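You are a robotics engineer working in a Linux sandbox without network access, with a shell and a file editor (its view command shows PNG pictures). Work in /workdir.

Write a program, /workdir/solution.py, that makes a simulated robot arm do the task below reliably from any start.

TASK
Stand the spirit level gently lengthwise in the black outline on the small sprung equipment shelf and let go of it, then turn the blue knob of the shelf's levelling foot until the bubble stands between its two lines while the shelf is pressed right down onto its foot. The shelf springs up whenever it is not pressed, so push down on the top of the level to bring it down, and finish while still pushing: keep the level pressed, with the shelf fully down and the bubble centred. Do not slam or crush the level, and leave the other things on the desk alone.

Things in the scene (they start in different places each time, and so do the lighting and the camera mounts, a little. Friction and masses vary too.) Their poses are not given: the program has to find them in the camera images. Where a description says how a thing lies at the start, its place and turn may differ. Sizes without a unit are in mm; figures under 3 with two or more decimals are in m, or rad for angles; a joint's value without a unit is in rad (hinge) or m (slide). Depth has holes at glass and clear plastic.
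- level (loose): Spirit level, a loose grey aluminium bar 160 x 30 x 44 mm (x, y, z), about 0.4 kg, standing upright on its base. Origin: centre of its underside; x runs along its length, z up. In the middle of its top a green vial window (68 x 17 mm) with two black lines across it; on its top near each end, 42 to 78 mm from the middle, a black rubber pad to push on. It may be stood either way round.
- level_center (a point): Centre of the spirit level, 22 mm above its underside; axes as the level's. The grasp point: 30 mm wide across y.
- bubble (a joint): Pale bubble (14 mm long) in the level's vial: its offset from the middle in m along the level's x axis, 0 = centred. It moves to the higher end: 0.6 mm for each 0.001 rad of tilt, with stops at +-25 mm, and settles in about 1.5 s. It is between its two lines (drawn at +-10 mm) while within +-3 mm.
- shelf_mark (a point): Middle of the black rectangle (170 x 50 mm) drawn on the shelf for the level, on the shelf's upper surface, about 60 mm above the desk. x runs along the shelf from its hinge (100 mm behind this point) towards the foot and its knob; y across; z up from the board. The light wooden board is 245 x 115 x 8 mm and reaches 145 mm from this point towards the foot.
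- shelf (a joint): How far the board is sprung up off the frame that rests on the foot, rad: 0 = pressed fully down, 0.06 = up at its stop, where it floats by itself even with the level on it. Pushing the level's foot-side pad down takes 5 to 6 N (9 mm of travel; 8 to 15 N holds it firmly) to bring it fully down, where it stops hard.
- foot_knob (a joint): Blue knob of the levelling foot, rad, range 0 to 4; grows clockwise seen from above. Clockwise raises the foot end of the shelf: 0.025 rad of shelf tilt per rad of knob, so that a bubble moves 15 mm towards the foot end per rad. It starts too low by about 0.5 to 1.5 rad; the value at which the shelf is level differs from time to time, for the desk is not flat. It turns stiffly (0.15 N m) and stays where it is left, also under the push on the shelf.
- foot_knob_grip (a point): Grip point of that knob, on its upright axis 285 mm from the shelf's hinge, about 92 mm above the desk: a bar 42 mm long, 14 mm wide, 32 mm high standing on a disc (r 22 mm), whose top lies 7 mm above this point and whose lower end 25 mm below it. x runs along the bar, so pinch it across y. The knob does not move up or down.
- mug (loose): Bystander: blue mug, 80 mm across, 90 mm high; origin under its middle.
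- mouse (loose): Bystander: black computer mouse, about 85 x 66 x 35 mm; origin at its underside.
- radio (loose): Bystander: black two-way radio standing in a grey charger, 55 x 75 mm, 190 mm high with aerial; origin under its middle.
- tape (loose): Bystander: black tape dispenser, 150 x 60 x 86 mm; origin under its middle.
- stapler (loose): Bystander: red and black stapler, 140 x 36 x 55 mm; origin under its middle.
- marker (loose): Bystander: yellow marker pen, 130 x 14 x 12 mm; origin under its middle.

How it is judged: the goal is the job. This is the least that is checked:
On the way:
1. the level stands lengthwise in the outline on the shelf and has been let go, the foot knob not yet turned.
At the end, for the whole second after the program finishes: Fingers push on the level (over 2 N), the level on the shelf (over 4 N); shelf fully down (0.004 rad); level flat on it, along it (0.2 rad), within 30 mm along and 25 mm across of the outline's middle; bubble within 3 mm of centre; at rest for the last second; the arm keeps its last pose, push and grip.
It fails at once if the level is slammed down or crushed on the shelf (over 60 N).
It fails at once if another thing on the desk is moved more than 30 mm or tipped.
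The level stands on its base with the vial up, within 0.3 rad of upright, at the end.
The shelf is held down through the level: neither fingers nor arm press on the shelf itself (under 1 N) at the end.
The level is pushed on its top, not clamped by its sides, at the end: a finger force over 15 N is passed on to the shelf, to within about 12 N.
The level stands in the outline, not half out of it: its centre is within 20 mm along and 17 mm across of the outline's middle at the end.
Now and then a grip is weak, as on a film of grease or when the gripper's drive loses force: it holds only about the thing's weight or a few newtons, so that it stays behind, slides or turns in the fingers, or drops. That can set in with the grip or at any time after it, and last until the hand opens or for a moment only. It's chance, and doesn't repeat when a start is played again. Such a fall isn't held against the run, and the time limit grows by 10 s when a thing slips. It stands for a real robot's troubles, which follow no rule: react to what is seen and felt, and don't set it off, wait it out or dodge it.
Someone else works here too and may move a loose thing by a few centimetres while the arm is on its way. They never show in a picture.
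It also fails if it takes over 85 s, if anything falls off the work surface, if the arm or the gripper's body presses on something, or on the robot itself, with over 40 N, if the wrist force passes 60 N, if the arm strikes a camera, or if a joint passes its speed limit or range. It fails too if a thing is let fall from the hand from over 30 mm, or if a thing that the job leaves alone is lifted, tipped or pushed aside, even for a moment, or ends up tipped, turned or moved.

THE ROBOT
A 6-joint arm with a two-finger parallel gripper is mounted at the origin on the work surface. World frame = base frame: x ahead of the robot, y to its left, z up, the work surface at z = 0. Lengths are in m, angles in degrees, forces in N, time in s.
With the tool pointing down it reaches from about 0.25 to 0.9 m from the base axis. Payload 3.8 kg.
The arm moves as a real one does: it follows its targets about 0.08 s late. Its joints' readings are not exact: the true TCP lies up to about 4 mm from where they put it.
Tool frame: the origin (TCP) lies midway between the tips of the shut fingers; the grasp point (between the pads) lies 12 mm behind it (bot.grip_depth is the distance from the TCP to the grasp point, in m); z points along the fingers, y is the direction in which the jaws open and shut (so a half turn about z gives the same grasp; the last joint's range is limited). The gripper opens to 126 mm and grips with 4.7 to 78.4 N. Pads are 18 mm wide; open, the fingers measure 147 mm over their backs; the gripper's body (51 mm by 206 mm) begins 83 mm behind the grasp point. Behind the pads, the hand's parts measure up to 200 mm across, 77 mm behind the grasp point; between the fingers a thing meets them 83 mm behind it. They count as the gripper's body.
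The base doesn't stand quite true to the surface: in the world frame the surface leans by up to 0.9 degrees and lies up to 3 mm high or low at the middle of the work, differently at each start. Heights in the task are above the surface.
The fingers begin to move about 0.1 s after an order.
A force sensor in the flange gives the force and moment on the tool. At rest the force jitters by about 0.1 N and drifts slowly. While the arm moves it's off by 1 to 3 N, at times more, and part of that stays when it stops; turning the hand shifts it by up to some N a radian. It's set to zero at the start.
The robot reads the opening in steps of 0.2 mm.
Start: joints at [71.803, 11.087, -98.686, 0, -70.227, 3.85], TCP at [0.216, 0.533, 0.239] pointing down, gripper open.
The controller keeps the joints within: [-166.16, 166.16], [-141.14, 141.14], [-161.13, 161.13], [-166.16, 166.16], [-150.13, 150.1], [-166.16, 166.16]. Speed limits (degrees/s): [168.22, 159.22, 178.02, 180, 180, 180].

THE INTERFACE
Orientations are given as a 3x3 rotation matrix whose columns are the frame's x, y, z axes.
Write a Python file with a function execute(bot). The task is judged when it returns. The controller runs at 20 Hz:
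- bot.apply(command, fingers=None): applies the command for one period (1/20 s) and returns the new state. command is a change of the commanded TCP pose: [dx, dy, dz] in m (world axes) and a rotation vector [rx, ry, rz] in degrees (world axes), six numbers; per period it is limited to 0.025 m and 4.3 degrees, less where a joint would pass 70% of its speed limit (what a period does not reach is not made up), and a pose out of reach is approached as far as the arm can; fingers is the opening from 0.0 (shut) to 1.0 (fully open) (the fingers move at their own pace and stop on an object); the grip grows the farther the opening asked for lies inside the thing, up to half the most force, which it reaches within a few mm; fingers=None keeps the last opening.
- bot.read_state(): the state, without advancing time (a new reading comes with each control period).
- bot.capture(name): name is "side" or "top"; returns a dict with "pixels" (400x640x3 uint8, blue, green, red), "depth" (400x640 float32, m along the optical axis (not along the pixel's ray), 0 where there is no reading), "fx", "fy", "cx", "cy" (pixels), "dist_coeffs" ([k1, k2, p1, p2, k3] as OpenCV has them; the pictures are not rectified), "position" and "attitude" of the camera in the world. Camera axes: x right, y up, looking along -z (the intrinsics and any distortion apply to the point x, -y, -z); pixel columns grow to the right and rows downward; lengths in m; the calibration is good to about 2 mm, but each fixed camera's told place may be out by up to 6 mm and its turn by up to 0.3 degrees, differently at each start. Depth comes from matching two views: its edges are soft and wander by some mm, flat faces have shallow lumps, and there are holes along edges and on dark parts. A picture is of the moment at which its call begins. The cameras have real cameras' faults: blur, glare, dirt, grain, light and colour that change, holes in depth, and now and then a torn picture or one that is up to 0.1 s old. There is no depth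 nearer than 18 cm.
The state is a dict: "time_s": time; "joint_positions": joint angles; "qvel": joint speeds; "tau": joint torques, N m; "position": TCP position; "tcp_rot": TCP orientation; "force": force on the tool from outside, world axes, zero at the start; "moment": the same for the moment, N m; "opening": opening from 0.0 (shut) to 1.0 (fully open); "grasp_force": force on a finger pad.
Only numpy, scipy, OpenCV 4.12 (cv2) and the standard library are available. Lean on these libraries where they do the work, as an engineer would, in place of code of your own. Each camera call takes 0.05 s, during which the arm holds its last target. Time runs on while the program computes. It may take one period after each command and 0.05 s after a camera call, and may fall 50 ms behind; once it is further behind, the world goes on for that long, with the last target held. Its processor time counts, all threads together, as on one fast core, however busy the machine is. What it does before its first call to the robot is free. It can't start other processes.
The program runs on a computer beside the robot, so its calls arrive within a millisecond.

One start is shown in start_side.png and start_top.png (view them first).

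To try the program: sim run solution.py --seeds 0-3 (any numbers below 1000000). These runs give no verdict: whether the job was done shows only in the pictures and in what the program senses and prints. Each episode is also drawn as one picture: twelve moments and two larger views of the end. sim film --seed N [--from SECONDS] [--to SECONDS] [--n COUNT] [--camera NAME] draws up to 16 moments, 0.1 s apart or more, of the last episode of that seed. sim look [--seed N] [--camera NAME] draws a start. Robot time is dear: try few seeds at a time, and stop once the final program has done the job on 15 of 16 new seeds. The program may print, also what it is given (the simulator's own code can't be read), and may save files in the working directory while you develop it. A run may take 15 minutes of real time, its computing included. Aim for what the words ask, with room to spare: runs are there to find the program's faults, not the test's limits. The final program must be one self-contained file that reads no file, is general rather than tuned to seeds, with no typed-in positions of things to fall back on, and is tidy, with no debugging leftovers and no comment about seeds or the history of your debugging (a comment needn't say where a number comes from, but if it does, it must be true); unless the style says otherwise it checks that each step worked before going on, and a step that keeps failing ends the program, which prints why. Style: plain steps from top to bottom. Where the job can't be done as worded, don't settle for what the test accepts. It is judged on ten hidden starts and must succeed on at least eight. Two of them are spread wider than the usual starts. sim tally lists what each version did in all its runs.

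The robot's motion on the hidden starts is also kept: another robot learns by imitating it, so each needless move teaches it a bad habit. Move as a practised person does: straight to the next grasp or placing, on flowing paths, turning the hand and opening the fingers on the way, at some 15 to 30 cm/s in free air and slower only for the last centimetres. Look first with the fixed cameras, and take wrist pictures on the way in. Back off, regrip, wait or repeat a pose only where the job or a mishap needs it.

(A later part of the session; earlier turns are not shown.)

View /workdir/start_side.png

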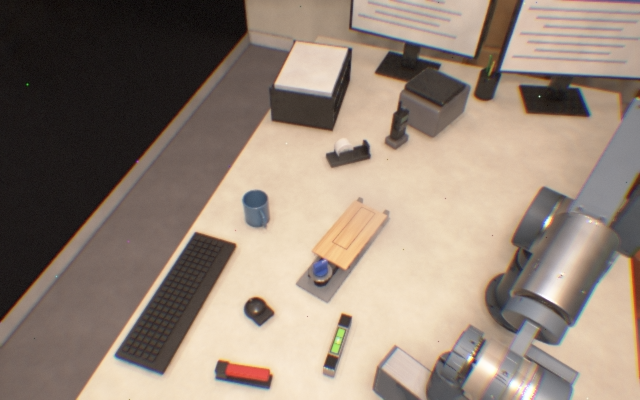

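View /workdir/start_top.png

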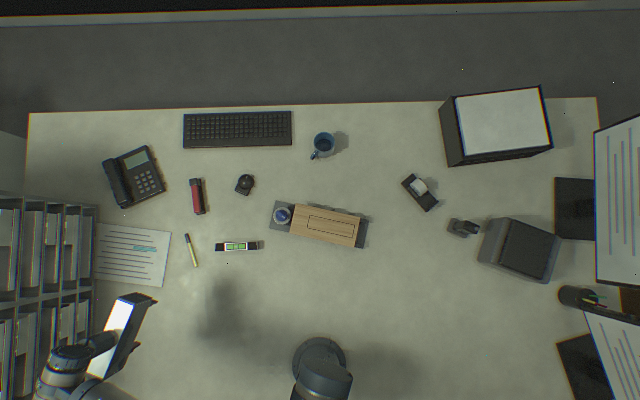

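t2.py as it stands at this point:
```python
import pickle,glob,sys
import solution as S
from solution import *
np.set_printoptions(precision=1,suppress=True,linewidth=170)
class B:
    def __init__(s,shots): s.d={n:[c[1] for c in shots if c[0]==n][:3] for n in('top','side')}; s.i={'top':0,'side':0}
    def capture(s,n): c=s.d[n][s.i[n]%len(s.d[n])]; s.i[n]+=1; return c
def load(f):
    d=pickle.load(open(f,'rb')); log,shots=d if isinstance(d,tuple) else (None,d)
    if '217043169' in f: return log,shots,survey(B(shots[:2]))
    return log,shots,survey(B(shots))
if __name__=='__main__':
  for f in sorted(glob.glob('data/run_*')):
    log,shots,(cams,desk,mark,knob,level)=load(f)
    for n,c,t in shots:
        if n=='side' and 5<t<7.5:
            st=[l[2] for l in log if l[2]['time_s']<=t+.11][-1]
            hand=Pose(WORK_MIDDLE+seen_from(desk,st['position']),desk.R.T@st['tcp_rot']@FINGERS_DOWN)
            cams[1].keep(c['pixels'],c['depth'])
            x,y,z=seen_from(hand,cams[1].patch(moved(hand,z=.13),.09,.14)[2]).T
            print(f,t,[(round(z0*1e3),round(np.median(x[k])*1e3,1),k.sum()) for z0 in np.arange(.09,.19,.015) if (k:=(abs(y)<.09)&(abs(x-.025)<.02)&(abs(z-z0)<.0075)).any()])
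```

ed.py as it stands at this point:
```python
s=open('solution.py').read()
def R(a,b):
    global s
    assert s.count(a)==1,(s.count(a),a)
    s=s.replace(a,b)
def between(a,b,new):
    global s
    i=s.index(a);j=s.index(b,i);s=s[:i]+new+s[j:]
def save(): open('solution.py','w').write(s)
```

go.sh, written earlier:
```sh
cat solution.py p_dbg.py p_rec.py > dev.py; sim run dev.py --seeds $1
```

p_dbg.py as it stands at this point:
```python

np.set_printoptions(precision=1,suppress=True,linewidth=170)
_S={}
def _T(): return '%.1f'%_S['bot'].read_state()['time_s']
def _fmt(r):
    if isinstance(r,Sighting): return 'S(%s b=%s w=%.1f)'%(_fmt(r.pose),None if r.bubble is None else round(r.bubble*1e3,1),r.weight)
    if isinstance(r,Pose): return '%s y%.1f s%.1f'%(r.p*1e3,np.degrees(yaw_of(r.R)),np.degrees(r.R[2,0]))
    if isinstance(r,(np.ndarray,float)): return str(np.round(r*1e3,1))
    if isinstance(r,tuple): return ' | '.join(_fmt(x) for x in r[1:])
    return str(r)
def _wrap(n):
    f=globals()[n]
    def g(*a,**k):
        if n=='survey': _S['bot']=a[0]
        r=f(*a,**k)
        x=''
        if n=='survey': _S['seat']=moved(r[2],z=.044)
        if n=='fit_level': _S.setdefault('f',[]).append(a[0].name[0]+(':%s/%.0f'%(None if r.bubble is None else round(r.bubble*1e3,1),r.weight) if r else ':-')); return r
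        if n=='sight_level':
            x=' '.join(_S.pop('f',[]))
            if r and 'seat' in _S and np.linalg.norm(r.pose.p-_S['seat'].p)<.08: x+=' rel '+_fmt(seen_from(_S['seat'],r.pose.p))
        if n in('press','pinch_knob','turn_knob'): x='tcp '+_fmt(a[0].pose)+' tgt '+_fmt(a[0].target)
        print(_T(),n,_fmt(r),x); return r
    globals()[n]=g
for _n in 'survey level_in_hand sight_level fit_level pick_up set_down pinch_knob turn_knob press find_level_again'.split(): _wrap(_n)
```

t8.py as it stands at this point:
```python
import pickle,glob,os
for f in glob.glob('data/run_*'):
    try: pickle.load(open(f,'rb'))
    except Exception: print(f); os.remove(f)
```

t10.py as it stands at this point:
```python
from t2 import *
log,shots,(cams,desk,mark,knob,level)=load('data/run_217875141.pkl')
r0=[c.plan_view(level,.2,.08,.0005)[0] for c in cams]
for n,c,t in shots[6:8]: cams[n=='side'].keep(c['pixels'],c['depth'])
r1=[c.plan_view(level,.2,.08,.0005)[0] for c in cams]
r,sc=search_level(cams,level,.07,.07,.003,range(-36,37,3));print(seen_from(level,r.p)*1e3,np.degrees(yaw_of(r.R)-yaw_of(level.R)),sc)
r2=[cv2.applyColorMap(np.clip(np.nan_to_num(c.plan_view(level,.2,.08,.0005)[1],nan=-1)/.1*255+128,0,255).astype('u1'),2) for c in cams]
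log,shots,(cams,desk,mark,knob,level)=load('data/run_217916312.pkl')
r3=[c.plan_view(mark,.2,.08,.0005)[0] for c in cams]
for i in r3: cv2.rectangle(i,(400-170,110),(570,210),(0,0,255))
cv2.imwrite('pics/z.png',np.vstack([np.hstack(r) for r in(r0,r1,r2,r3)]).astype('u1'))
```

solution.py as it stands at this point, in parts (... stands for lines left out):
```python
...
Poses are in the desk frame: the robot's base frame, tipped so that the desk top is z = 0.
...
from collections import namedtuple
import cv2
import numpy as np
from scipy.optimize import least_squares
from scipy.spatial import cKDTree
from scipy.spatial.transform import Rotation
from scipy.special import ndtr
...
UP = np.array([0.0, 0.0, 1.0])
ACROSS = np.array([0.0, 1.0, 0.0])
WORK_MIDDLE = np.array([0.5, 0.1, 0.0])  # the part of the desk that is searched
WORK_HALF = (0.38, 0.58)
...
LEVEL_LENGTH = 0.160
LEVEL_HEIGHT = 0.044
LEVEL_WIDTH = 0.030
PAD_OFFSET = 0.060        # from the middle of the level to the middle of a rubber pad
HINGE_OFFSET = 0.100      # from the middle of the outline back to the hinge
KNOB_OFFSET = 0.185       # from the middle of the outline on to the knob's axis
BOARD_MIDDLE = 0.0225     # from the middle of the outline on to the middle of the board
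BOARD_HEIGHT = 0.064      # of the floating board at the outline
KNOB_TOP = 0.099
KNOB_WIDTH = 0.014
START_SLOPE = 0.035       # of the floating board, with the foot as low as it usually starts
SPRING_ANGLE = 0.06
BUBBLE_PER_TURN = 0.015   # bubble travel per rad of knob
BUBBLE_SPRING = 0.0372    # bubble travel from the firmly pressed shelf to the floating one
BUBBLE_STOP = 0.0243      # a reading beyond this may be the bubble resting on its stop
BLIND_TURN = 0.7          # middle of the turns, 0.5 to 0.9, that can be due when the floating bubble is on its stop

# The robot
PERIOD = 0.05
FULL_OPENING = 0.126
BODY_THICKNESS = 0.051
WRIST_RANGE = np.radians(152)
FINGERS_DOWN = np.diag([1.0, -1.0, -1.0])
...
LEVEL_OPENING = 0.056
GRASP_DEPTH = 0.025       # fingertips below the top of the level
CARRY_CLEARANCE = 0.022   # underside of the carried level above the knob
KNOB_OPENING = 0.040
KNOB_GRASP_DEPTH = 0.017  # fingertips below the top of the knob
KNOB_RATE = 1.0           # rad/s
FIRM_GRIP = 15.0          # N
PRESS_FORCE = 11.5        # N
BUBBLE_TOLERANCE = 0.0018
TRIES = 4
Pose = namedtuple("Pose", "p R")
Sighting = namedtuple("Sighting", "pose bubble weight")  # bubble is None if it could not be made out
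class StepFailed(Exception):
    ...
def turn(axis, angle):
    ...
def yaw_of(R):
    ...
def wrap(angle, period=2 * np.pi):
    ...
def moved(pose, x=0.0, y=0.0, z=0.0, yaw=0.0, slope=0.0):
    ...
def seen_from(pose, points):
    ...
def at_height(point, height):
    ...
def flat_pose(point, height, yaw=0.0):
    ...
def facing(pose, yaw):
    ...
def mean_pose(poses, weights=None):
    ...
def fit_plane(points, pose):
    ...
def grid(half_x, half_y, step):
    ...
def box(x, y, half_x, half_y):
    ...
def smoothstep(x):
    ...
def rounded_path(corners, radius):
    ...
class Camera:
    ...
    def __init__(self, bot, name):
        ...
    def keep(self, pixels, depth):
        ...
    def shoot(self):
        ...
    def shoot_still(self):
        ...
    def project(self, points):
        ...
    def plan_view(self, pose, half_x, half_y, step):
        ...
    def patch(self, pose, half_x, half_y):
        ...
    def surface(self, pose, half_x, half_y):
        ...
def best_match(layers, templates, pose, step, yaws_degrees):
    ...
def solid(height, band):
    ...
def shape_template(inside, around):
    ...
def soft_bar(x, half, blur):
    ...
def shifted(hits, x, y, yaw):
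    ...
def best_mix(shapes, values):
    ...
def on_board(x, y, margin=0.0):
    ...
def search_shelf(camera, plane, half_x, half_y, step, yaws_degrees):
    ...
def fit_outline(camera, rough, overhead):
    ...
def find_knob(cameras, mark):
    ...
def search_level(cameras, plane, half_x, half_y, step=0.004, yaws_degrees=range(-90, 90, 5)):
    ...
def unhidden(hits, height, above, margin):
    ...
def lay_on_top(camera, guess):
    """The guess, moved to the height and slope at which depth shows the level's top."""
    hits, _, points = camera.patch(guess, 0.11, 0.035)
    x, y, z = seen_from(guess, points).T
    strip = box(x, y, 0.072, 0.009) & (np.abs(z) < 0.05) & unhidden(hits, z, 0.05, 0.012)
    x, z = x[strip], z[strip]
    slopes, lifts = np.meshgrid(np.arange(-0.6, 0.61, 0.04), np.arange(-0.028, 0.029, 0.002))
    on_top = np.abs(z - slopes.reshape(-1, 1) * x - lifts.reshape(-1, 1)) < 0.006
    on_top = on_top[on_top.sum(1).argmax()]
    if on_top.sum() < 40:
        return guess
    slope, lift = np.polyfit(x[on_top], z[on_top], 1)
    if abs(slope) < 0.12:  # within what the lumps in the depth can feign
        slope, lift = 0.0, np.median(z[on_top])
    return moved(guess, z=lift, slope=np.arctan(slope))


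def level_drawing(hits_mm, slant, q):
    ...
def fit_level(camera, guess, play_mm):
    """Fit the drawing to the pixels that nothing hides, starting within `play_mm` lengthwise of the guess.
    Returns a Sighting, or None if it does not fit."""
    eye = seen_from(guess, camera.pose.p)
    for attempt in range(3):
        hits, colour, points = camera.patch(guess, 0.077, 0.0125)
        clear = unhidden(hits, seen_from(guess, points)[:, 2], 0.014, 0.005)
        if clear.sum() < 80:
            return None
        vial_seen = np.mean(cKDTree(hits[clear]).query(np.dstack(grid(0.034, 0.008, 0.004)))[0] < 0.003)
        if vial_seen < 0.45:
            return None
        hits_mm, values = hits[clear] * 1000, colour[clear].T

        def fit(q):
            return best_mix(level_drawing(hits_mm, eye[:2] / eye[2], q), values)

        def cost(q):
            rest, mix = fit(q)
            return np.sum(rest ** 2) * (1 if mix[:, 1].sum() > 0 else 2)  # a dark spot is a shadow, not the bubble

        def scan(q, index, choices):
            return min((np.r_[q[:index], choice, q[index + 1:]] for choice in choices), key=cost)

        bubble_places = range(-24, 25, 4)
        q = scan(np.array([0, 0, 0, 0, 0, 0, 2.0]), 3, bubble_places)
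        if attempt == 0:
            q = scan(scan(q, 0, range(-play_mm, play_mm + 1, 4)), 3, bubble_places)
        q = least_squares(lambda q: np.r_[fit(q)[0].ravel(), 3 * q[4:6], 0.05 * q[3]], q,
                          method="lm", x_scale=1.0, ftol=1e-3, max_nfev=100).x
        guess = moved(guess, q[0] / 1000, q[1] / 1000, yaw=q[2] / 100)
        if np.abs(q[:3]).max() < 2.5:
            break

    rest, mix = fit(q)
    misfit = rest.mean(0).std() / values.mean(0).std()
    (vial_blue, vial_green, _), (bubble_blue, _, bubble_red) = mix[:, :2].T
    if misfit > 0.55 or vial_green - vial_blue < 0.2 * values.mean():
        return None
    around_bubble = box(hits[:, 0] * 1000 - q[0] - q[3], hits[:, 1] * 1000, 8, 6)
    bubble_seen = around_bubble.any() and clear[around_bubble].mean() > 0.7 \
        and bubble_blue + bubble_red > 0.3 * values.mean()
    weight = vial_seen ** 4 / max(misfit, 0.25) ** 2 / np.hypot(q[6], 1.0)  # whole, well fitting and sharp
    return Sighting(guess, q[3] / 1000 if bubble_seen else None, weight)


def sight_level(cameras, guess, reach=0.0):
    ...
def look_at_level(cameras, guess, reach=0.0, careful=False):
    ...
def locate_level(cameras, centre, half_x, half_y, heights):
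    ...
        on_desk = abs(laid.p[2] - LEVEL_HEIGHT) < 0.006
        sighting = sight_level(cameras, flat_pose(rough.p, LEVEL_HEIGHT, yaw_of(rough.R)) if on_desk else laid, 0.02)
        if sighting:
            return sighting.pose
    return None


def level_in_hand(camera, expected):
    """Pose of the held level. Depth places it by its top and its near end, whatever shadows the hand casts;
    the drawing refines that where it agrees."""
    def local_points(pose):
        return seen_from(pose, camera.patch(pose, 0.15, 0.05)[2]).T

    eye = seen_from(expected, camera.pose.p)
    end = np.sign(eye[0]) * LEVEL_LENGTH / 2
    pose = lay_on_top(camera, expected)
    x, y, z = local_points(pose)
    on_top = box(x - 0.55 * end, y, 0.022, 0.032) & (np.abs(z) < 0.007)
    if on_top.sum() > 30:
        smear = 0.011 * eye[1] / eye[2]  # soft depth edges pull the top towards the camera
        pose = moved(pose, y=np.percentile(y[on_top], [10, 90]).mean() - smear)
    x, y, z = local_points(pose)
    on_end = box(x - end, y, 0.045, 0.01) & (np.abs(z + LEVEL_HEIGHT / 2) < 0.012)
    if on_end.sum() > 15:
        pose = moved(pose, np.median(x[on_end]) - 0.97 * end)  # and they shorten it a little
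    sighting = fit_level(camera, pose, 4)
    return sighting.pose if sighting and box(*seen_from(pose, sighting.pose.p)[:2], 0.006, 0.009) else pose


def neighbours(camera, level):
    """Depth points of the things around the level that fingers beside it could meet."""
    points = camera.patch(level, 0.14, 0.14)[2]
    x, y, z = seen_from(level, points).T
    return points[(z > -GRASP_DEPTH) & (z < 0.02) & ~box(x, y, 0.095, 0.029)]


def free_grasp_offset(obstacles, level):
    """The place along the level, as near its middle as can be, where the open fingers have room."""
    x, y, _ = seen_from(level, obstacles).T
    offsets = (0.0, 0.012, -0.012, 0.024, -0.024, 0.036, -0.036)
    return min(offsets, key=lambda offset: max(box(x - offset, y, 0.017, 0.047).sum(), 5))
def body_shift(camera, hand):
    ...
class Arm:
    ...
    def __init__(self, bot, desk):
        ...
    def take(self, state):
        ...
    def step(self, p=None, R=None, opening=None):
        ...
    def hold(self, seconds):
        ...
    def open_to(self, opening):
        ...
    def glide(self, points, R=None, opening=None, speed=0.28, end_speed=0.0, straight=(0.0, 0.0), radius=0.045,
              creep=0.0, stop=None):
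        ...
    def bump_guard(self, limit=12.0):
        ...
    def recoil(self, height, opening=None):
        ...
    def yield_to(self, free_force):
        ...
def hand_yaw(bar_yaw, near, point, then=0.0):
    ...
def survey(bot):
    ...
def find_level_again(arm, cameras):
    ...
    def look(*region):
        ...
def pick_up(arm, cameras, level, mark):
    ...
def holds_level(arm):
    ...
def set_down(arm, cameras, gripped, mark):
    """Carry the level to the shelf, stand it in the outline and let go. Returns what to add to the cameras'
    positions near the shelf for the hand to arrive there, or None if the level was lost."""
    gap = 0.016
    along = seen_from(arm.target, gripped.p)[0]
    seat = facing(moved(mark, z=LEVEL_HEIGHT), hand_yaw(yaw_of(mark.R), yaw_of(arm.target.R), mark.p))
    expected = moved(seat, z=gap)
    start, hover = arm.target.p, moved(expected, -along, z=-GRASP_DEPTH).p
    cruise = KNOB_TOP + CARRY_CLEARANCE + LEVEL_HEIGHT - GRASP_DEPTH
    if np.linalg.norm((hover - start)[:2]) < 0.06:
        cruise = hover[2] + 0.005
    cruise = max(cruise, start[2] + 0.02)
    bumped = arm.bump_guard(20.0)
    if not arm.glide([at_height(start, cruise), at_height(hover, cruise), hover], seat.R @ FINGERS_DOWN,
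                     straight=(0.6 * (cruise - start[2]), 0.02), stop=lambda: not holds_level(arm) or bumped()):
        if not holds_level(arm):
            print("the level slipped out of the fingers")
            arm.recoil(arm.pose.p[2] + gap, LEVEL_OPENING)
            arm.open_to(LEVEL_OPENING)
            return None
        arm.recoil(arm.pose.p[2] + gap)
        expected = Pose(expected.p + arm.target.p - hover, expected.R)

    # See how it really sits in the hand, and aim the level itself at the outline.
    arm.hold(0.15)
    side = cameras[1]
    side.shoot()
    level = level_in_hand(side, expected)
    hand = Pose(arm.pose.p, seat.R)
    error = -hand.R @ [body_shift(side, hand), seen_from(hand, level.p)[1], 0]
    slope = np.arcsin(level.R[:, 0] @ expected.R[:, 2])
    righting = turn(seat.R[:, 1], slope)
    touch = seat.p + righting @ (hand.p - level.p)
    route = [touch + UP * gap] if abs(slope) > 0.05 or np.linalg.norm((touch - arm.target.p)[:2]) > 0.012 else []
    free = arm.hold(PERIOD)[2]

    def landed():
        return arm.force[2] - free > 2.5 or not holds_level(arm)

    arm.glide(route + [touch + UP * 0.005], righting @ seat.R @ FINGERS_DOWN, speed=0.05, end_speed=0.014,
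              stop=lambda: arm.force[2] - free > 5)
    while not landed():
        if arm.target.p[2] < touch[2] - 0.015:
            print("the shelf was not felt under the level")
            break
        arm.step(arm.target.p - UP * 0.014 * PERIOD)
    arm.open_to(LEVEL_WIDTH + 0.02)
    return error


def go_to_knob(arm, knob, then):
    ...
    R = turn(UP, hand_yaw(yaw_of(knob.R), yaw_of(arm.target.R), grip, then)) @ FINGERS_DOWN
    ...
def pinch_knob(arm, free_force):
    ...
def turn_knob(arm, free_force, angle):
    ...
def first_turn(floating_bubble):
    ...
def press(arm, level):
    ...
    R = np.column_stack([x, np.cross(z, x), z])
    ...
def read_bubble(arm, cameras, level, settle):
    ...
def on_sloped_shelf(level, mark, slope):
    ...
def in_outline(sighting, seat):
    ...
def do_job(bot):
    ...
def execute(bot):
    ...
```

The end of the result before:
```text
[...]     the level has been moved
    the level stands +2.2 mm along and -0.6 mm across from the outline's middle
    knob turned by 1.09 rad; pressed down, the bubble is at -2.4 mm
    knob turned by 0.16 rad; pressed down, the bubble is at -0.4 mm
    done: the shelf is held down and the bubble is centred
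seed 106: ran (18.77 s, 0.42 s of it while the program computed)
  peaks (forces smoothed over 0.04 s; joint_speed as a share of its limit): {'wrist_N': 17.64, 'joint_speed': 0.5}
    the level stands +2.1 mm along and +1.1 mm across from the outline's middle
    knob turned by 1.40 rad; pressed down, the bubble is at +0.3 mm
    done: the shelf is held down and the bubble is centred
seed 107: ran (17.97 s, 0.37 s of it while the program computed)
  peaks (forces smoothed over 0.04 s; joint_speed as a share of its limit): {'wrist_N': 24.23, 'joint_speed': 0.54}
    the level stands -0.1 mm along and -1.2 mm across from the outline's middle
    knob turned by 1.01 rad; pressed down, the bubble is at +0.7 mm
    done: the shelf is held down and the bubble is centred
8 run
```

```bash
cd /workdir; rm data/run_2174*; sed -i "s/survey level_in_hand/survey lay_on_top level_in_hand/" p_dbg.py; sh go.sh 100,101,102,105 | grep -v -e drawn -e printed -e 'press None' | cut -c1-170
```

```text
seed 100: ran (18.04 s, 0.29 s of it while the program computed)
  peaks (forces smoothed over 0.04 s; joint_speed as a share of its limit): {'wrist_N': 16.86, 'joint_speed': 0.6}
    0.5 lay_on_top [520.  376.   42.1] y-80.0 s0.0 
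    0.6 sight_level S([517.6 381.3  44. ] y-78.9 s-0.0 b=0.2 w=10.4) t:0.6/10 s:-0.2/7
    0.6 survey [500.  100.   -1.2] y-0.0 s-0.6 | [ 554.  -204.4   63.2] y77.0 s2.0 | [595.6 -24.3  99. ] y53.7 s0.0 | [517.6 381.3  44. ] y-78.9 s-0.0 
    3.7 pick_up [517.6 381.3  44. ] y-78.9 s-0.0 
    7.0 lay_on_top [ 553.5 -206.6  128.2] y77.0 s-7.4 
    7.0 level_in_hand [ 551.6 -207.   128.3] y72.8 s-7.4 
    7.7 set_down [3.3 7.9 0.3] 
    9.5 sight_level S([ 556.2 -202.3  107.3] y77.6 s2.0 b=19.7 w=14.0) s:27.4/2 t:19.8/14 s:19.3/5 rel [ 4.1 -1.7  0. ]
    the level stands +4.1 mm along and -1.7 mm across from the outline's middle
    10.7 pinch_knob None tcp [597.1 -16.1  81. ] y53.7 s-0.1 tgt [597.9 -15.4  82.8] y53.7 s0.0
    10.8 sight_level S([ 556.3 -202.   107.3] y77.6 s2.0 b=19.4 w=13.6) t:19.7/14 s:18.8/6 rel [ 4.4 -1.7 -0. ]
    12.7 turn_knob [597.1 -15.5  99. ] y-14.2 s0.0 tcp [596.1 -14.5  80.3] y-14.3 s0.1 tgt [595.8 -12.2  79.1] y-14.2 s0.0
    16.1 sight_level S([ 556.  -203.8  103.7] y77.0 s-0.0 b=-0.6 w=11.8) t:-0.5/12 s:-0.8/5 rel [ 2.5 -1.8 -3.6]
    16.4 sight_level S([ 555.9 -203.7  103.7] y77.1 s-0.0 b=-1.2 w=13.1) t:-1.5/13 s:-0.7/6 rel [ 2.5 -1.8 -3.6]
    16.7 sight_level S([ 555.9 -203.8  103.7] y77.0 s-0.0 b=-1.2 w=12.7) t:-1.3/13 s:-1.1/5 rel [ 2.4 -1.8 -3.6]
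    knob turned by 1.19 rad; pressed down, the bubble is at -1.2 mm
    done: the shelf is held down and the bubble is centred
    /workdir/data/run_218362141.pkl
seed 101: ran (17.92 s, 0.32 s of it while the program computed)
  peaks (forces smoothed over 0.04 s; joint_speed as a share of its limit): {'wrist_N': 12.83, 'joint_speed': 0.62}
    0.5 lay_on_top [352.  324.   42.3] y75.0 s0.0 
    0.6 sight_level S([353.2 326.7  44. ] y76.6 s0.0 b=-0.8 w=11.2) t:-0.8/11 s:-0.7/8
    0.6 survey [500.  100.   -2.5] y0.0 s1.0 | [ 500.9 -226.9   63.7] y92.4 s2.0 | [493.2 -42.2  99. ] y57.7 s0.0 | [353.2 326.7  44. ] y76.6 s0.0 
    3.5 pick_up [353.2 326.7  44. ] y76.6 s0.0 
    6.7 lay_on_top [ 501.  -229.1  126.8] y92.4 s2.0 
    6.7 level_in_hand [ 502.  -219.8  127.1] y92.4 s2.0 
    7.9 set_down [-0.9  5.3  0.2] 
    9.8 sight_level S([ 500.9 -235.9  107.5] y92.4 s2.0 b=21.7 w=12.1) s:-7.0/6 t:21.7/12 s:- rel [-7.4  0.4  0. ]
    the level stands -7.4 mm along and +0.4 mm across from the outline's middle
    10.8 pinch_knob None tcp [491.8 -36.8  81.8] y57.7 s-0.0 tgt [492.3 -37.1  82.1] y57.7 s0.0
    10.9 sight_level S([ 500.9 -235.9  107.5] y92.4 s2.0 b=21.8 w=11.8) t:21.8/12 s:- rel [-7.4  0.4  0. ]
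    12.7 turn_knob [491.8 -37.   99. ] y-1.1 s0.0 tcp [493.4 -37.7  82.7] y-1.1 s0.1 tgt [494.4 -38.   82.1] y-1.1 s0.0
    16.0 sight_level S([ 501.1 -236.1  104.2] y92.2 s-0.0 b=0.3 w=8.4) t:0.4/8 s:-0.3/1 rel [-7.7  0.2 -3.2]
    16.3 sight_level S([ 501.2 -236.3  104.2] y92.0 s0.0 b=-0.5 w=8.7) t:-0.5/9 s:None/1 rel [-7.9  0.1 -3.2]
    16.6 sight_level S([ 501.2 -236.2  104.2] y91.9 s0.0 b=-0.8 w=7.1) t:-0.8/7 s:None/1 rel [-7.9  0.1 -3.2]
    knob turned by 1.03 rad; pressed down, the bubble is at -0.7 mm
    done: the shelf is held down and the bubble is centred
    /workdir/data/run_218362020.pkl
seed 102: ran (18.22 s, 0.38 s of it while the program computed)
  peaks (forces smoothed over 0.04 s; joint_speed as a share of its limit): {'wrist_N': 18.23, 'joint_speed': 0.63}; upsets: ['level was moved 26 mm at 1.7 s']
    0.5 lay_on_top [412.  176.   42.8] y60.0 s0.0 
    0.6 sight_level S([413.2 178.9  44. ] y58.6 s0.0 b=-0.1 w=12.7) t:-0.3/13 s:0.1/7
    0.6 survey [500.  100.    1.4] y0.0 s-0.0 | [ 470.6 -137.1   63.2] y84.0 s2.0 | [489.9  46.8  99. ] y47.4 s0.0 | [413.2 178.9  44. ] y58.6 s0.0 
    the level has been moved
    4.2 pick_up [388.6 190.4  44. ] y58.6 s0.0 
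    6.6 lay_on_top [ 470.4 -139.1  121.5] y84.0 s2.0 
    6.6 level_in_hand [ 471.9 -143.6  121.3] y83.4 s2.0 
    7.8 set_down [-2.4  1.4  0. ] 
    9.6 sight_level S([ 470.4 -139.   107.2] y83.9 s2.0 b=21.9 w=13.2) s:None/5 t:21.9/13 s:- rel [-0.4  0.   0. ]
    the level stands -0.4 mm along and +0.0 mm across from the outline's middle
    11.0 pinch_knob None tcp [485.3  48.1  81.8] y47.2 s-0.0 tgt [485.5  50.7  82.3] y47.4 s-0.0
    11.1 sight_level S([ 470.4 -138.9  107.2] y83.9 s2.0 b=21.5 w=13.3) t:21.5/13 s:- rel [-0.2  0.   0. ]
    12.8 turn_knob [484.4  51.   99. ] y-12.5 s0.0 tcp [484.5  51.1  81.8] y-12.4 s0.1 tgt [484.4  51.4  81. ] y-12.5 s-0.0
    16.3 sight_level S([ 470.2 -140.6  103.7] y83.9 s0.0 b=1.3 w=10.0) t:1.3/10 s:1.3/3 rel [-2.1  0.  -3.4]
    16.6 sight_level S([ 470.3 -140.5  103.7] y83.9 s0.0 b=0.3 w=10.2) t:0.2/10 s:0.5/3 rel [-2.  -0.  -3.4]
    16.9 sight_level S([ 470.2 -140.6  103.7] y83.9 s0.0 b=-0.0 w=10.8) t:-0.3/11 s:0.7/3 rel [-2.1  0.1 -3.4]
    knob turned by 1.05 rad; pressed down, the bubble is at +0.1 mm
    done: the shelf is held down and the bubble is centred
    /workdir/data/run_218361507.pkl
seed 105: ran (18.18 s, 0.33 s of it while the program computed)
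  peaks (forces smoothed over 0.04 s; joint_speed as a share of its limit): {'wrist_N': 21.93, 'joint_speed': 0.57}; upsets: ['level was moved 29 mm at 1.7 s']
    0.5 lay_on_top [488.  344.   43.5] y-40.0 s0.0 
    0.6 sight_level S([484.2 348.2  44. ] y-42.7 s-0.0 b=0.6 w=11.5) t:0.6/12 s:0.7/7
    0.6 survey [500.  100.    1.5] y-0.0 s-0.3 | [ 528.9 -143.6   62.4] y90.0 s2.0 | [528.9  41.3  99. ] y68.3 s0.0 | [484.2 348.2  44. ] y-42.7 s-0.0 
    the level has been moved
    3.9 pick_up [506.8 368.3  44. ] y-42.7 s0.0 
    7.0 lay_on_top [ 528.9 -145.6  121.9] y90.0 s2.0 
    7.0 level_in_hand [ 527.8 -143.6  122. ] y89.7 s2.0 
    8.1 set_down [0.7 1.5 0.1] 
    9.9 sight_level S([ 530.1 -144.8  106.4] y90.4 s2.0 b=20.6 w=16.0) s:24.7/6 t:20.6/16 s:None/0 rel [ 0.3 -1.2  0. ]
    the level stands +0.3 mm along and -1.2 mm across from the outline's middle
    11.0 pinch_knob None tcp [528.8  43.5  82.2] y68.3 s0.1 tgt [528.2  42.8  82.5] y68.3 s0.0
    11.1 sight_level S([ 530.1 -144.8  106.4] y90.2 s2.0 b=20.6 w=15.9) t:20.6/16 s:None/1 rel [ 0.3 -1.2 -0. ]
    12.9 turn_knob [529.7  42.7  99. ] y5.1 s0.0 tcp [530.3  42.7  81.4] y5.4 s0.2 tgt [531.6  39.6  79.7] y5.1 s0.0
    16.3 sight_level S([ 530.3 -144.9  102.9] y90.3 s-0.0 b=-1.0 w=13.0) t:-1.1/13 s:-0.5/4 rel [ 0.1 -1.4 -3.5]
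    16.6 sight_level S([ 530.3 -145.   102.9] y90.3 s-0.0 b=-1.8 w=13.1) t:-1.9/13 s:-1.3/3 rel [ 0.  -1.4 -3.5]
    16.9 sight_level S([ 530.3 -144.9  102.9] y90.3 s-0.0 b=-1.7 w=13.4) t:-1.9/13 s:-1.1/3 rel [ 0.  -1.4 -3.5]
    knob turned by 1.10 rad; pressed down, the bubble is at -1.8 mm
    done: the shelf is held down and the bubble is centred
    /workdir/data/run_218362072.pkl
4 run
```

```bash
cd /workdir; cat > t12.py <<'E'
from t2 import *
T=[]
for f in sorted(glob.glob('data/run_*')):
    log,shots,(cams,desk,mark,knob,level)=load(f)
    held=[s for s in shots[4:] if s[0]=='side' and s[2]>5.9 and np.linalg.norm([l[2] for l in log if l[2]['time_s']<=s[2]+.01][-1]['position'][:2]-mark.p[:2])<.03]
    if not held: continue
    n,c,t=held[0];cam=cams[1];cam.keep(c['pixels'],c['depth']);g=moved(mark,z=.06)
    p=level_in_hand(cam,g)
    x,y,z=seen_from(g,cam.patch(g,.15,.05)[2]).T;k=abs(y-seen_from(g,p.p)[1])<.009
    im=np.full((200,400,3),255,'u1');cv2.line(im,(0,70),(400,70),(200,200,200));cv2.line(im,(360,0),(360,200),(200,200,200))
    for a,b in zip(x[k],z[k]): cv2.circle(im,(int(200+a*2000),int(70-b*2000)),1,(0,0,0))
    q=[seen_from(g,moved(p,a,0,b).p) for a,b in((-.08,0),(.08,0),(.08,-.044))];cv2.polylines(im,[np.int32([(200+a[0]*2000,70-a[2]*2000) for a in q])],0,(0,0,255))
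    cv2.putText(im,f[-10:-4],(5,190),0,.6,0)
    col=cam.plan_view(p,.1,.02,.0005)[0][:80,:400].astype('u1').copy()
    for a in(-34,34,42,78): cv2.line(col,(200+2*a,0),(200+2*a,20),(0,0,255))
    T.append(np.vstack([im,col]))
while len(T)%4:T.append(T[0]*0)
cv2.imwrite('pics/z.png',np.vstack([np.hstack(T[i:i+4]) for i in range(0,len(T),4)]))
E
python3 t12.py
```

View /workdir/pics/z.png

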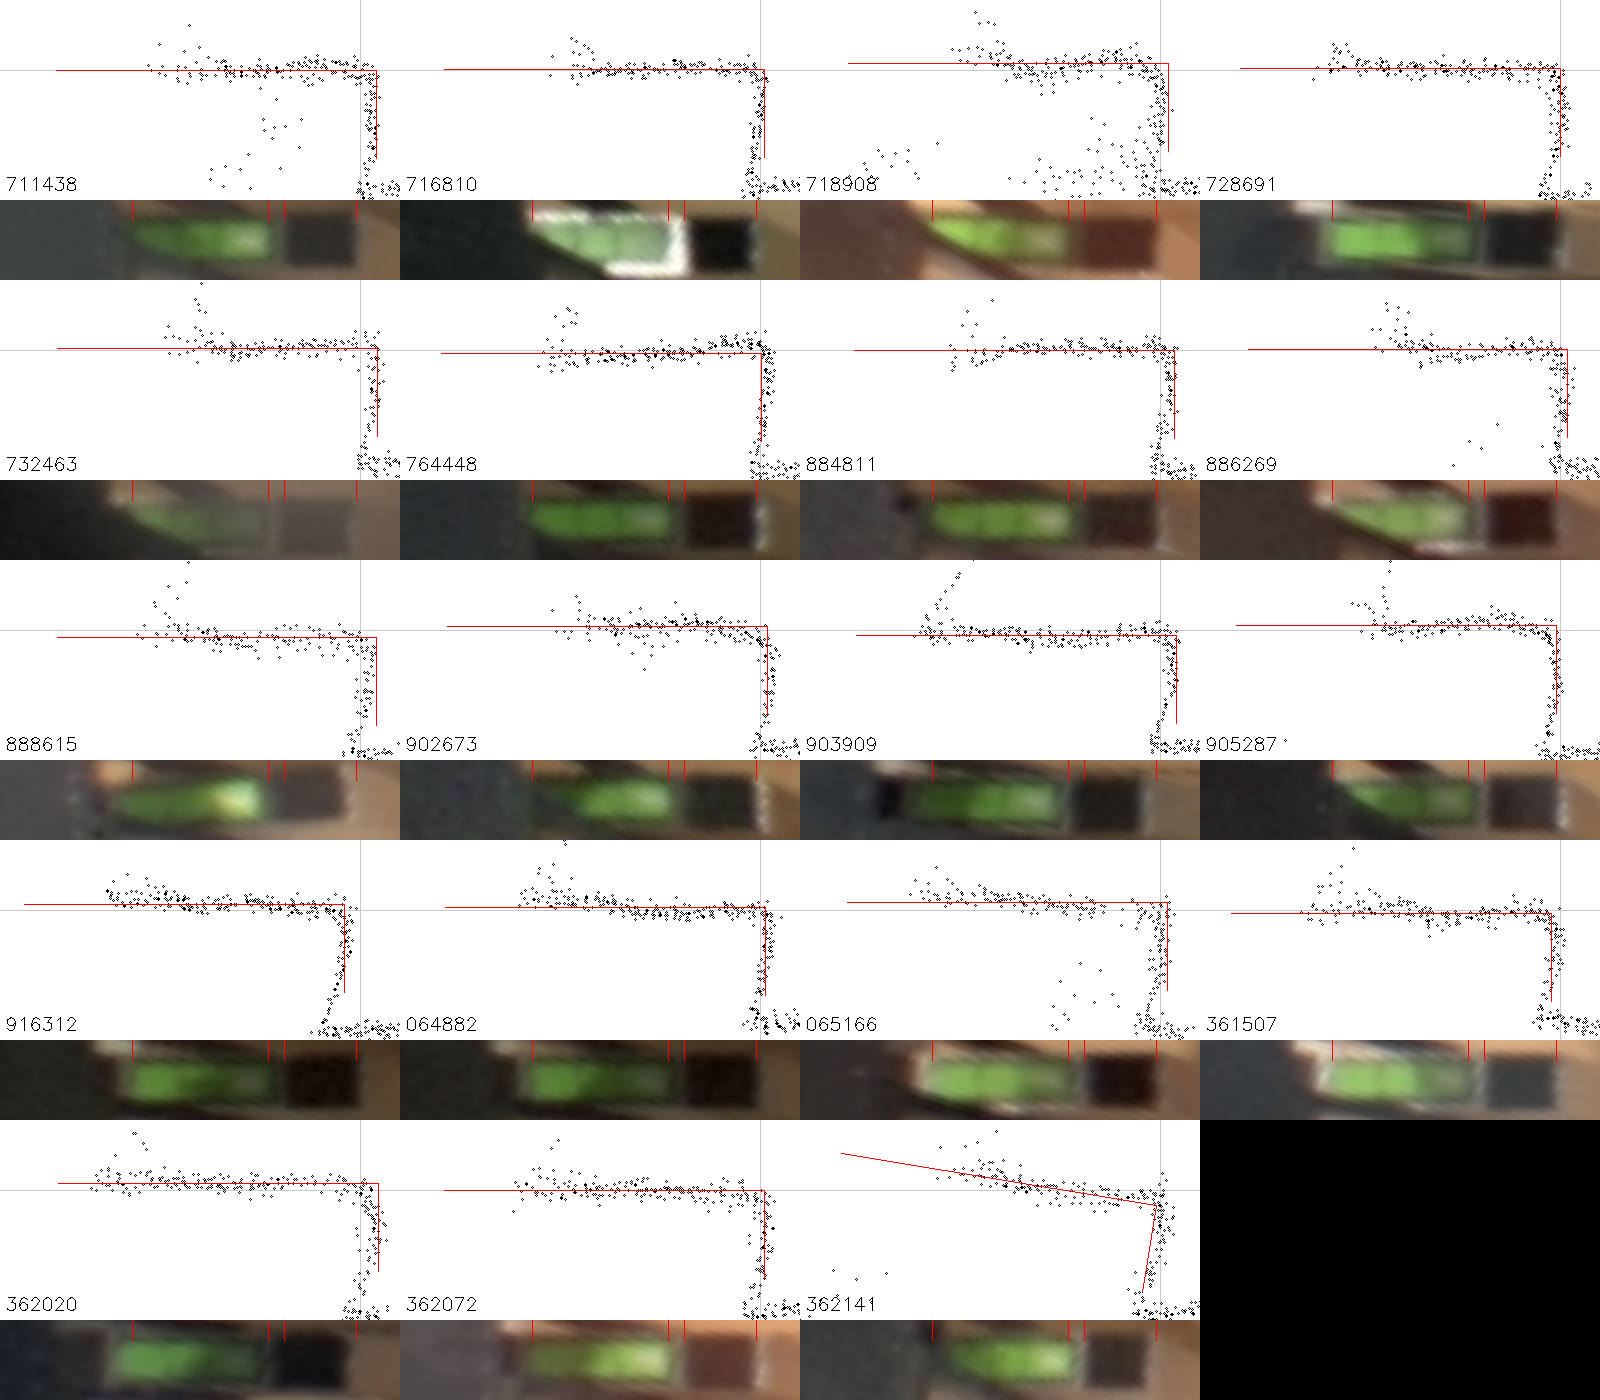

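```bash
cd /workdir; cat > t13.py <<'E'
from t2 import *
import inspect
C=[]
for f in sorted(glob.glob('data/run_*')):
    log,shots,(cams,desk,mark,knob,level)=load(f)
    H=lambda t:(lambda st:WORK_MIDDLE+seen_from(desk,st['position']))([l[2] for l in log if l[2]['time_s']<=t+.011][-1])
    held=[s for s in shots[4:] if s[0]=='side' and s[2]>5.9 and np.linalg.norm(H(s[2])[:2]-mark.p[:2])<.03]
    if not held or '362141' in f and 0: continue
    n,c,t=held[0]
    tr=[l[2]['time_s'] for l in log if l[2]['time_s']>t and l[2]['opening']*126>32][0]
    n2,c2,t2=[s for s in shots if s[0]=='top' and s[2]>tr][0]
    cams[0].keep(c2['pixels'],c2['depth']);s=sight_level(cams[:1],moved(mark,z=.044),.03)
    if not s: continue
    cams[1].keep(c['pixels'],c['depth'])
    C.append((f[-10:-4],cams[1],mark,H(t),(s.pose.p-H(tr-.05))@mark.R))
print(len(C))
src=inspect.getsource(fit_level).replace("    if misfit >","    G.update(m=misfit,g=(vial_green-vial_blue)/values.mean(),p=guess)\n    if misfit >");S.G=G={};exec(src,S.__dict__)
rows=[]
for name,cam,mark,h,truth in C:
    dz=.027 if int(name)>400000 or int(name)<100000 else .025
    exp=Pose(h+mark.R@[0,0,dz],mark.R)
    x,y,z=seen_from(exp,cam.patch(exp,.15,.05)[2]).T
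    top=box(x-.045,y,.025,.032)&(abs(z)<.008);ac=np.percentile(y[top],[10,90]).mean();eye=seen_from(exp,cam.pose.p);ac-=.011*eye[1]/eye[2]
    lift=np.median(z[top&(abs(y-ac)<.009)])
    e=box(x-.08,y-ac,.045,.01)&(abs(z+.018)<.011);al=np.median(x[e])-.08
    r=[truth[2]-dz,lift,al-truth[0],ac-truth[1]]
    for L in(0,lift/2,lift):
        G.clear();S.fit_level(cam,moved(exp,al,ac,L),4);q=seen_from(exp,G['p'].p)-truth;r+=[q[0]]
    r+=[q[1]];rows.append(r);print(name,np.array(r)*1e3,round(G['m'],2),round(G['g'],2))
A=np.array(rows)*1e3;print(np.median(A,0),A.std(0))
E
python3 t13.py
```

```text
19
711438 [ 0.8 -0.3 -3.4 -5.   1.   0.8  0.7  0.2] 0.19 0.73
716810 [ 2.4  0.4  0.9 -0.8  4.5  5.6  5.8 -3.5] 0.38 0.23
718908 [ 1.7  3.5 -2.3 -5.   0.3  2.   3.5  1.3] 0.37 1.44
728691 [ 2.6 -1.2 -2.6 -1.9 -0.5 -1.1 -1.8 -0.4] 0.24 0.41
732463 [ 0.9  0.2  0.2 -1.2 23.8 23.8 23.9  0.9] 0.45 0.77
764448 [ 1.6 -0.2  3.4 -2.2  1.2  1.2  1.1 -1.1] 0.27 0.57
884811 [ 0.7 -0.9 -4.1 -1.7 -0.2 -0.6 -1.   0.1] 0.18 0.78
886269 [ 1.6 -1.5 -3.8 -0.8  0.8  0.2 -0.2  1. ] 0.3 0.52
888615 [-0.  -4.2 -3.8  1.5  6.8  3.7  1.9 -2.1] 0.23 0.97
902673 [ 1.5  1.9 -0.3 -2.5 -0.4  0.3  1.2  1.9] 0.22 1.4
903909 [ 0.9 -3.   0.7 -0.6 -1.  -2.3 -3.7 -0.5] 0.22 1.08
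905287 [ 0.7  1.5 -0.3 -2.3  0.2  0.5  0.6 -0.9] 0.51 0.46
916312 [ 4.   2.2 -0.3 -2.1 -2.6 -1.6 -0.8 -0.2] 0.35 0.76
064882 [ 3.4 -1.6  0.2  0.1 -7.4 -1.7 -2.5 -0.4] 0.32 0.39
065166 [ 2.7  0.3 -3.1 -2.7 -2.9 -2.7 -2.6 -1.3] 0.23 0.39
361507 [ 1.2 -2.4  1.8 -2.5  1.7  0.3 -0.3 -0.4] 0.24 0.22
362020 [ 3.5  1.9  4.2 -1.5 -2.1 -1.1 -0.2 -0.9] 0.21 0.46
362072 [-0.  -1.1  0.5  1.   1.8  1.4  0.9  0.5] 0.25 0.73
362141 [-1.  -1.1  1.2  4.1  2.3  1.6  1.1 -0.9] 0.18 0.63
[ 1.5 -0.3 -0.3 -1.7  0.3  0.3  0.6 -0.4] [1.3 1.9 2.4 2.1 6.  5.6 5.7 1.2]
```

```bash
cd /workdir; cat > e12.py <<'E'
from ed import *
R("BUBBLE_SPRING = 0.0372 ","BUBBLE_SPRING = 0.0377 ")
R("abs(slope) < 0.12:  # within what the lumps in the depth can feign","abs(slope) < 0.22:  # within what lumps and soft edges in the depth can feign")
between("def level_in_hand","def neighbours",'''def level_in_hand(camera, expected):
    """Pose of the held level. Depth places it by its top and its near end, whatever shadows the hand casts;
    the drawing refines that where it agrees."""
    def local_points(pose):
        return seen_from(pose, camera.patch(pose, 0.15, 0.05)[2]).T

    eye = seen_from(expected, camera.pose.p)
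    end = np.sign(eye[0]) * LEVEL_LENGTH / 2
    pose = lay_on_top(camera, expected)
    slid = np.linalg.norm(pose.p - expected.p) > 0.007 or not np.allclose(pose.R, expected.R)
    pose = pose if slid else expected
    x, y, z = local_points(pose)
    on_top = box(x - 0.56 * end, y, 0.025, 0.032) & (np.abs(z) < 0.008)
    if on_top.sum() > 30:
        smear = 0.006 * eye[1] / eye[2]  # soft depth edges pull the top towards the camera
        pose = moved(pose, y=np.percentile(y[on_top], [10, 90]).mean() - smear, z=np.median(z[on_top]) / 2)
    x, y, z = local_points(pose)
    on_end = box(x - end, y, 0.045, 0.01) & (np.abs(z + 0.018) < 0.011)
    if on_end.sum() > 15:
        pose = moved(pose, np.median(x[on_end]) - end)
    sighting = fit_level(camera, pose, 4)
    if sighting:
        along, across, _ = seen_from(pose, sighting.pose.p)
        if box(along, across, 0.008, 0.009):
            return moved(pose, 0.6 * along, across)
    return pose


''')
R('''    expected = moved(seat, z=gap)
    start, hover = arm.target.p, moved(expected, -along, z=-GRASP_DEPTH).p
''','''    start, hover = arm.target.p, moved(seat, -along, z=gap - GRASP_DEPTH).p
''')
R("        expected = Pose(expected.p + arm.target.p - hover, expected.R)\n","")
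R('''    level = level_in_hand(side, expected)
    hand = Pose(arm.pose.p, seat.R)
''','''    hand = Pose(arm.pose.p, arm.target.R @ FINGERS_DOWN)
    level = level_in_hand(side, moved(hand, along, z=GRASP_DEPTH))
''')
R("level.R[:, 0] @ expected.R[:, 2]","level.R[:, 0] @ hand.R[:, 2]")
save()
E
python3 e12.py
cat >> t13.py <<'E'
o=[]
for name,cam,mark,h,truth in C:
    dz=.027 if int(name)>400000 or int(name)<100000 else .025
    exp=Pose(h+mark.R@[0,0,dz],mark.R);p=S.level_in_hand(cam,exp);o.append(np.r_[(seen_from(exp,p.p)-truth)[:2]*1e3,p.R[2,0]*100])
print(np.array(o).T,np.mean(o,0),np.std(o,0))
E
python3 t13.py | tail -4; sim run solution.py --seeds 200-207 | grep -v -e printed -e drawn
```

```text
[ 1.5 -0.3 -0.3 -1.7  0.3  0.3  0.6 -0.4] [1.3 1.9 2.4 2.1 6.  5.6 5.7 1.2]
[[-1.2  1.8 -0.2 -1.7  0.8  2.2 -2.2 -0.8 -2.7 -0.  -0.7  0.7 -1.3 -0.8 -2.9  0.8  0.7  0.9  1.2]
 [-0.1  1.2  0.3 -0.4  1.  -1.2  0.3  1.2 -0.   1.3 -0.  -0.1 -0.1 -0.2 -1.4 -0.4 -1.1  0.6 -1.1]
 [ 3.5  3.5  3.5  3.5  3.5  3.5  3.5  3.5  3.5  3.5  3.5  3.5  3.5  3.5  3.5  3.5  3.5  3.5  3.5]] [-0.3 -0.   3.5] [1.4 0.8 0. ]
seed 200: ran (18.42 s, 0.42 s of it while the program computed)
  peaks (forces smoothed over 0.04 s; joint_speed as a share of its limit): {'wrist_N': 10.73, 'joint_speed': 0.53}
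    the level stands +1.6 mm along and -1.2 mm across from the outline's middle
    knob turned by 1.35 rad; pressed down, the bubble is at -0.5 mm
    done: the shelf is held down and the bubble is centred
seed 201: ran (17.58 s, 0.33 s of it while the program computed)
  peaks (forces smoothed over 0.04 s; joint_speed as a share of its limit): {'wrist_N': 16.7, 'joint_speed': 0.58}
    the level stands -2.4 mm along and -0.9 mm across from the outline's middle
    knob turned by 0.70 rad; pressed down, the bubble is at +1.1 mm
    done: the shelf is held down and the bubble is centred
seed 202: ran (21.92 s, 0.88 s of it while the program computed)
  peaks (forces smoothed over 0.04 s; joint_speed as a share of its limit): {'wrist_N': 11.59, 'joint_speed': 0.48}
    the level stands +1.9 mm along and -0.6 mm across from the outline's middle
    giving up: the bubble cannot be read
seed 203: ran (18.16 s, 0.71 s of it while the program computed)
  peaks (forces smoothed over 0.04 s; joint_speed as a share of its limit): {'wrist_N': 17.43, 'joint_speed': 0.57}; upsets: ['level was moved 23 mm at 1.4 s']
    the level has been moved
    the level stands -2.1 mm along and -1.5 mm across from the outline's middle
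    knob turned by 0.70 rad; pressed down, the bubble is at -1.1 mm
    done: the shelf is held down and the bubble is centred
seed 204: ran (16.52 s, 0.33 s of it while the program computed)
  peaks (forces smoothed over 0.04 s; joint_speed as a share of its limit): {'wrist_N': 18.71, 'joint_speed': 0.58}
    the level stands -3.0 mm along and +0.4 mm across from the outline's middle
    knob turned by 0.70 rad; pressed down, the bubble is at +0.6 mm
    done: the shelf is held down and the bubble is centred
seed 205: ran (17.33 s, 0.28 s of it while the program computed)
  peaks (forces smoothed over 0.04 s; joint_speed as a share of its limit): {'wrist_N': 11.17, 'joint_speed': 0.51}; upsets: ['level was moved 21 mm at 1.3 s']
    the level has been moved
    the level stands +0.2 mm along and +1.4 mm across from the outline's middle
    knob turned by 0.70 rad; pressed down, the bubble is at -1.7 mm
    done: the shelf is held down and the bubble is centred
seed 206: ran (18.29 s, 0.34 s of it while the program computed)
  peaks (forces smoothed over 0.04 s; joint_speed as a share of its limit): {'wrist_N': 9.8, 'joint_speed': 0.55}; upsets: ['level was moved 22 mm at 1.7 s']
    the level has been moved
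    the level stands +0.7 mm along and -1.3 mm across from the outline's middle
    knob turned by 0.93 rad; pressed down, the bubble is at -0.4 mm
    done: the shelf is held down and the bubble is centred
seed 207: ran (18.12 s, 0.42 s of it while the program computed)
  peaks (forces smoothed over 0.04 s; joint_speed as a share of its limit): {'wrist_N': 18.02, 'joint_speed': 0.54}; upsets: ['level was moved 16 mm at 1.6 s']
    the level has been moved
    the level stands -5.5 mm along and -0.9 mm across from the outline's middle
    knob turned by 0.70 rad; pressed down, the bubble is at -1.6 mm
    done: the shelf is held down and the bubble is centred
8 run
```

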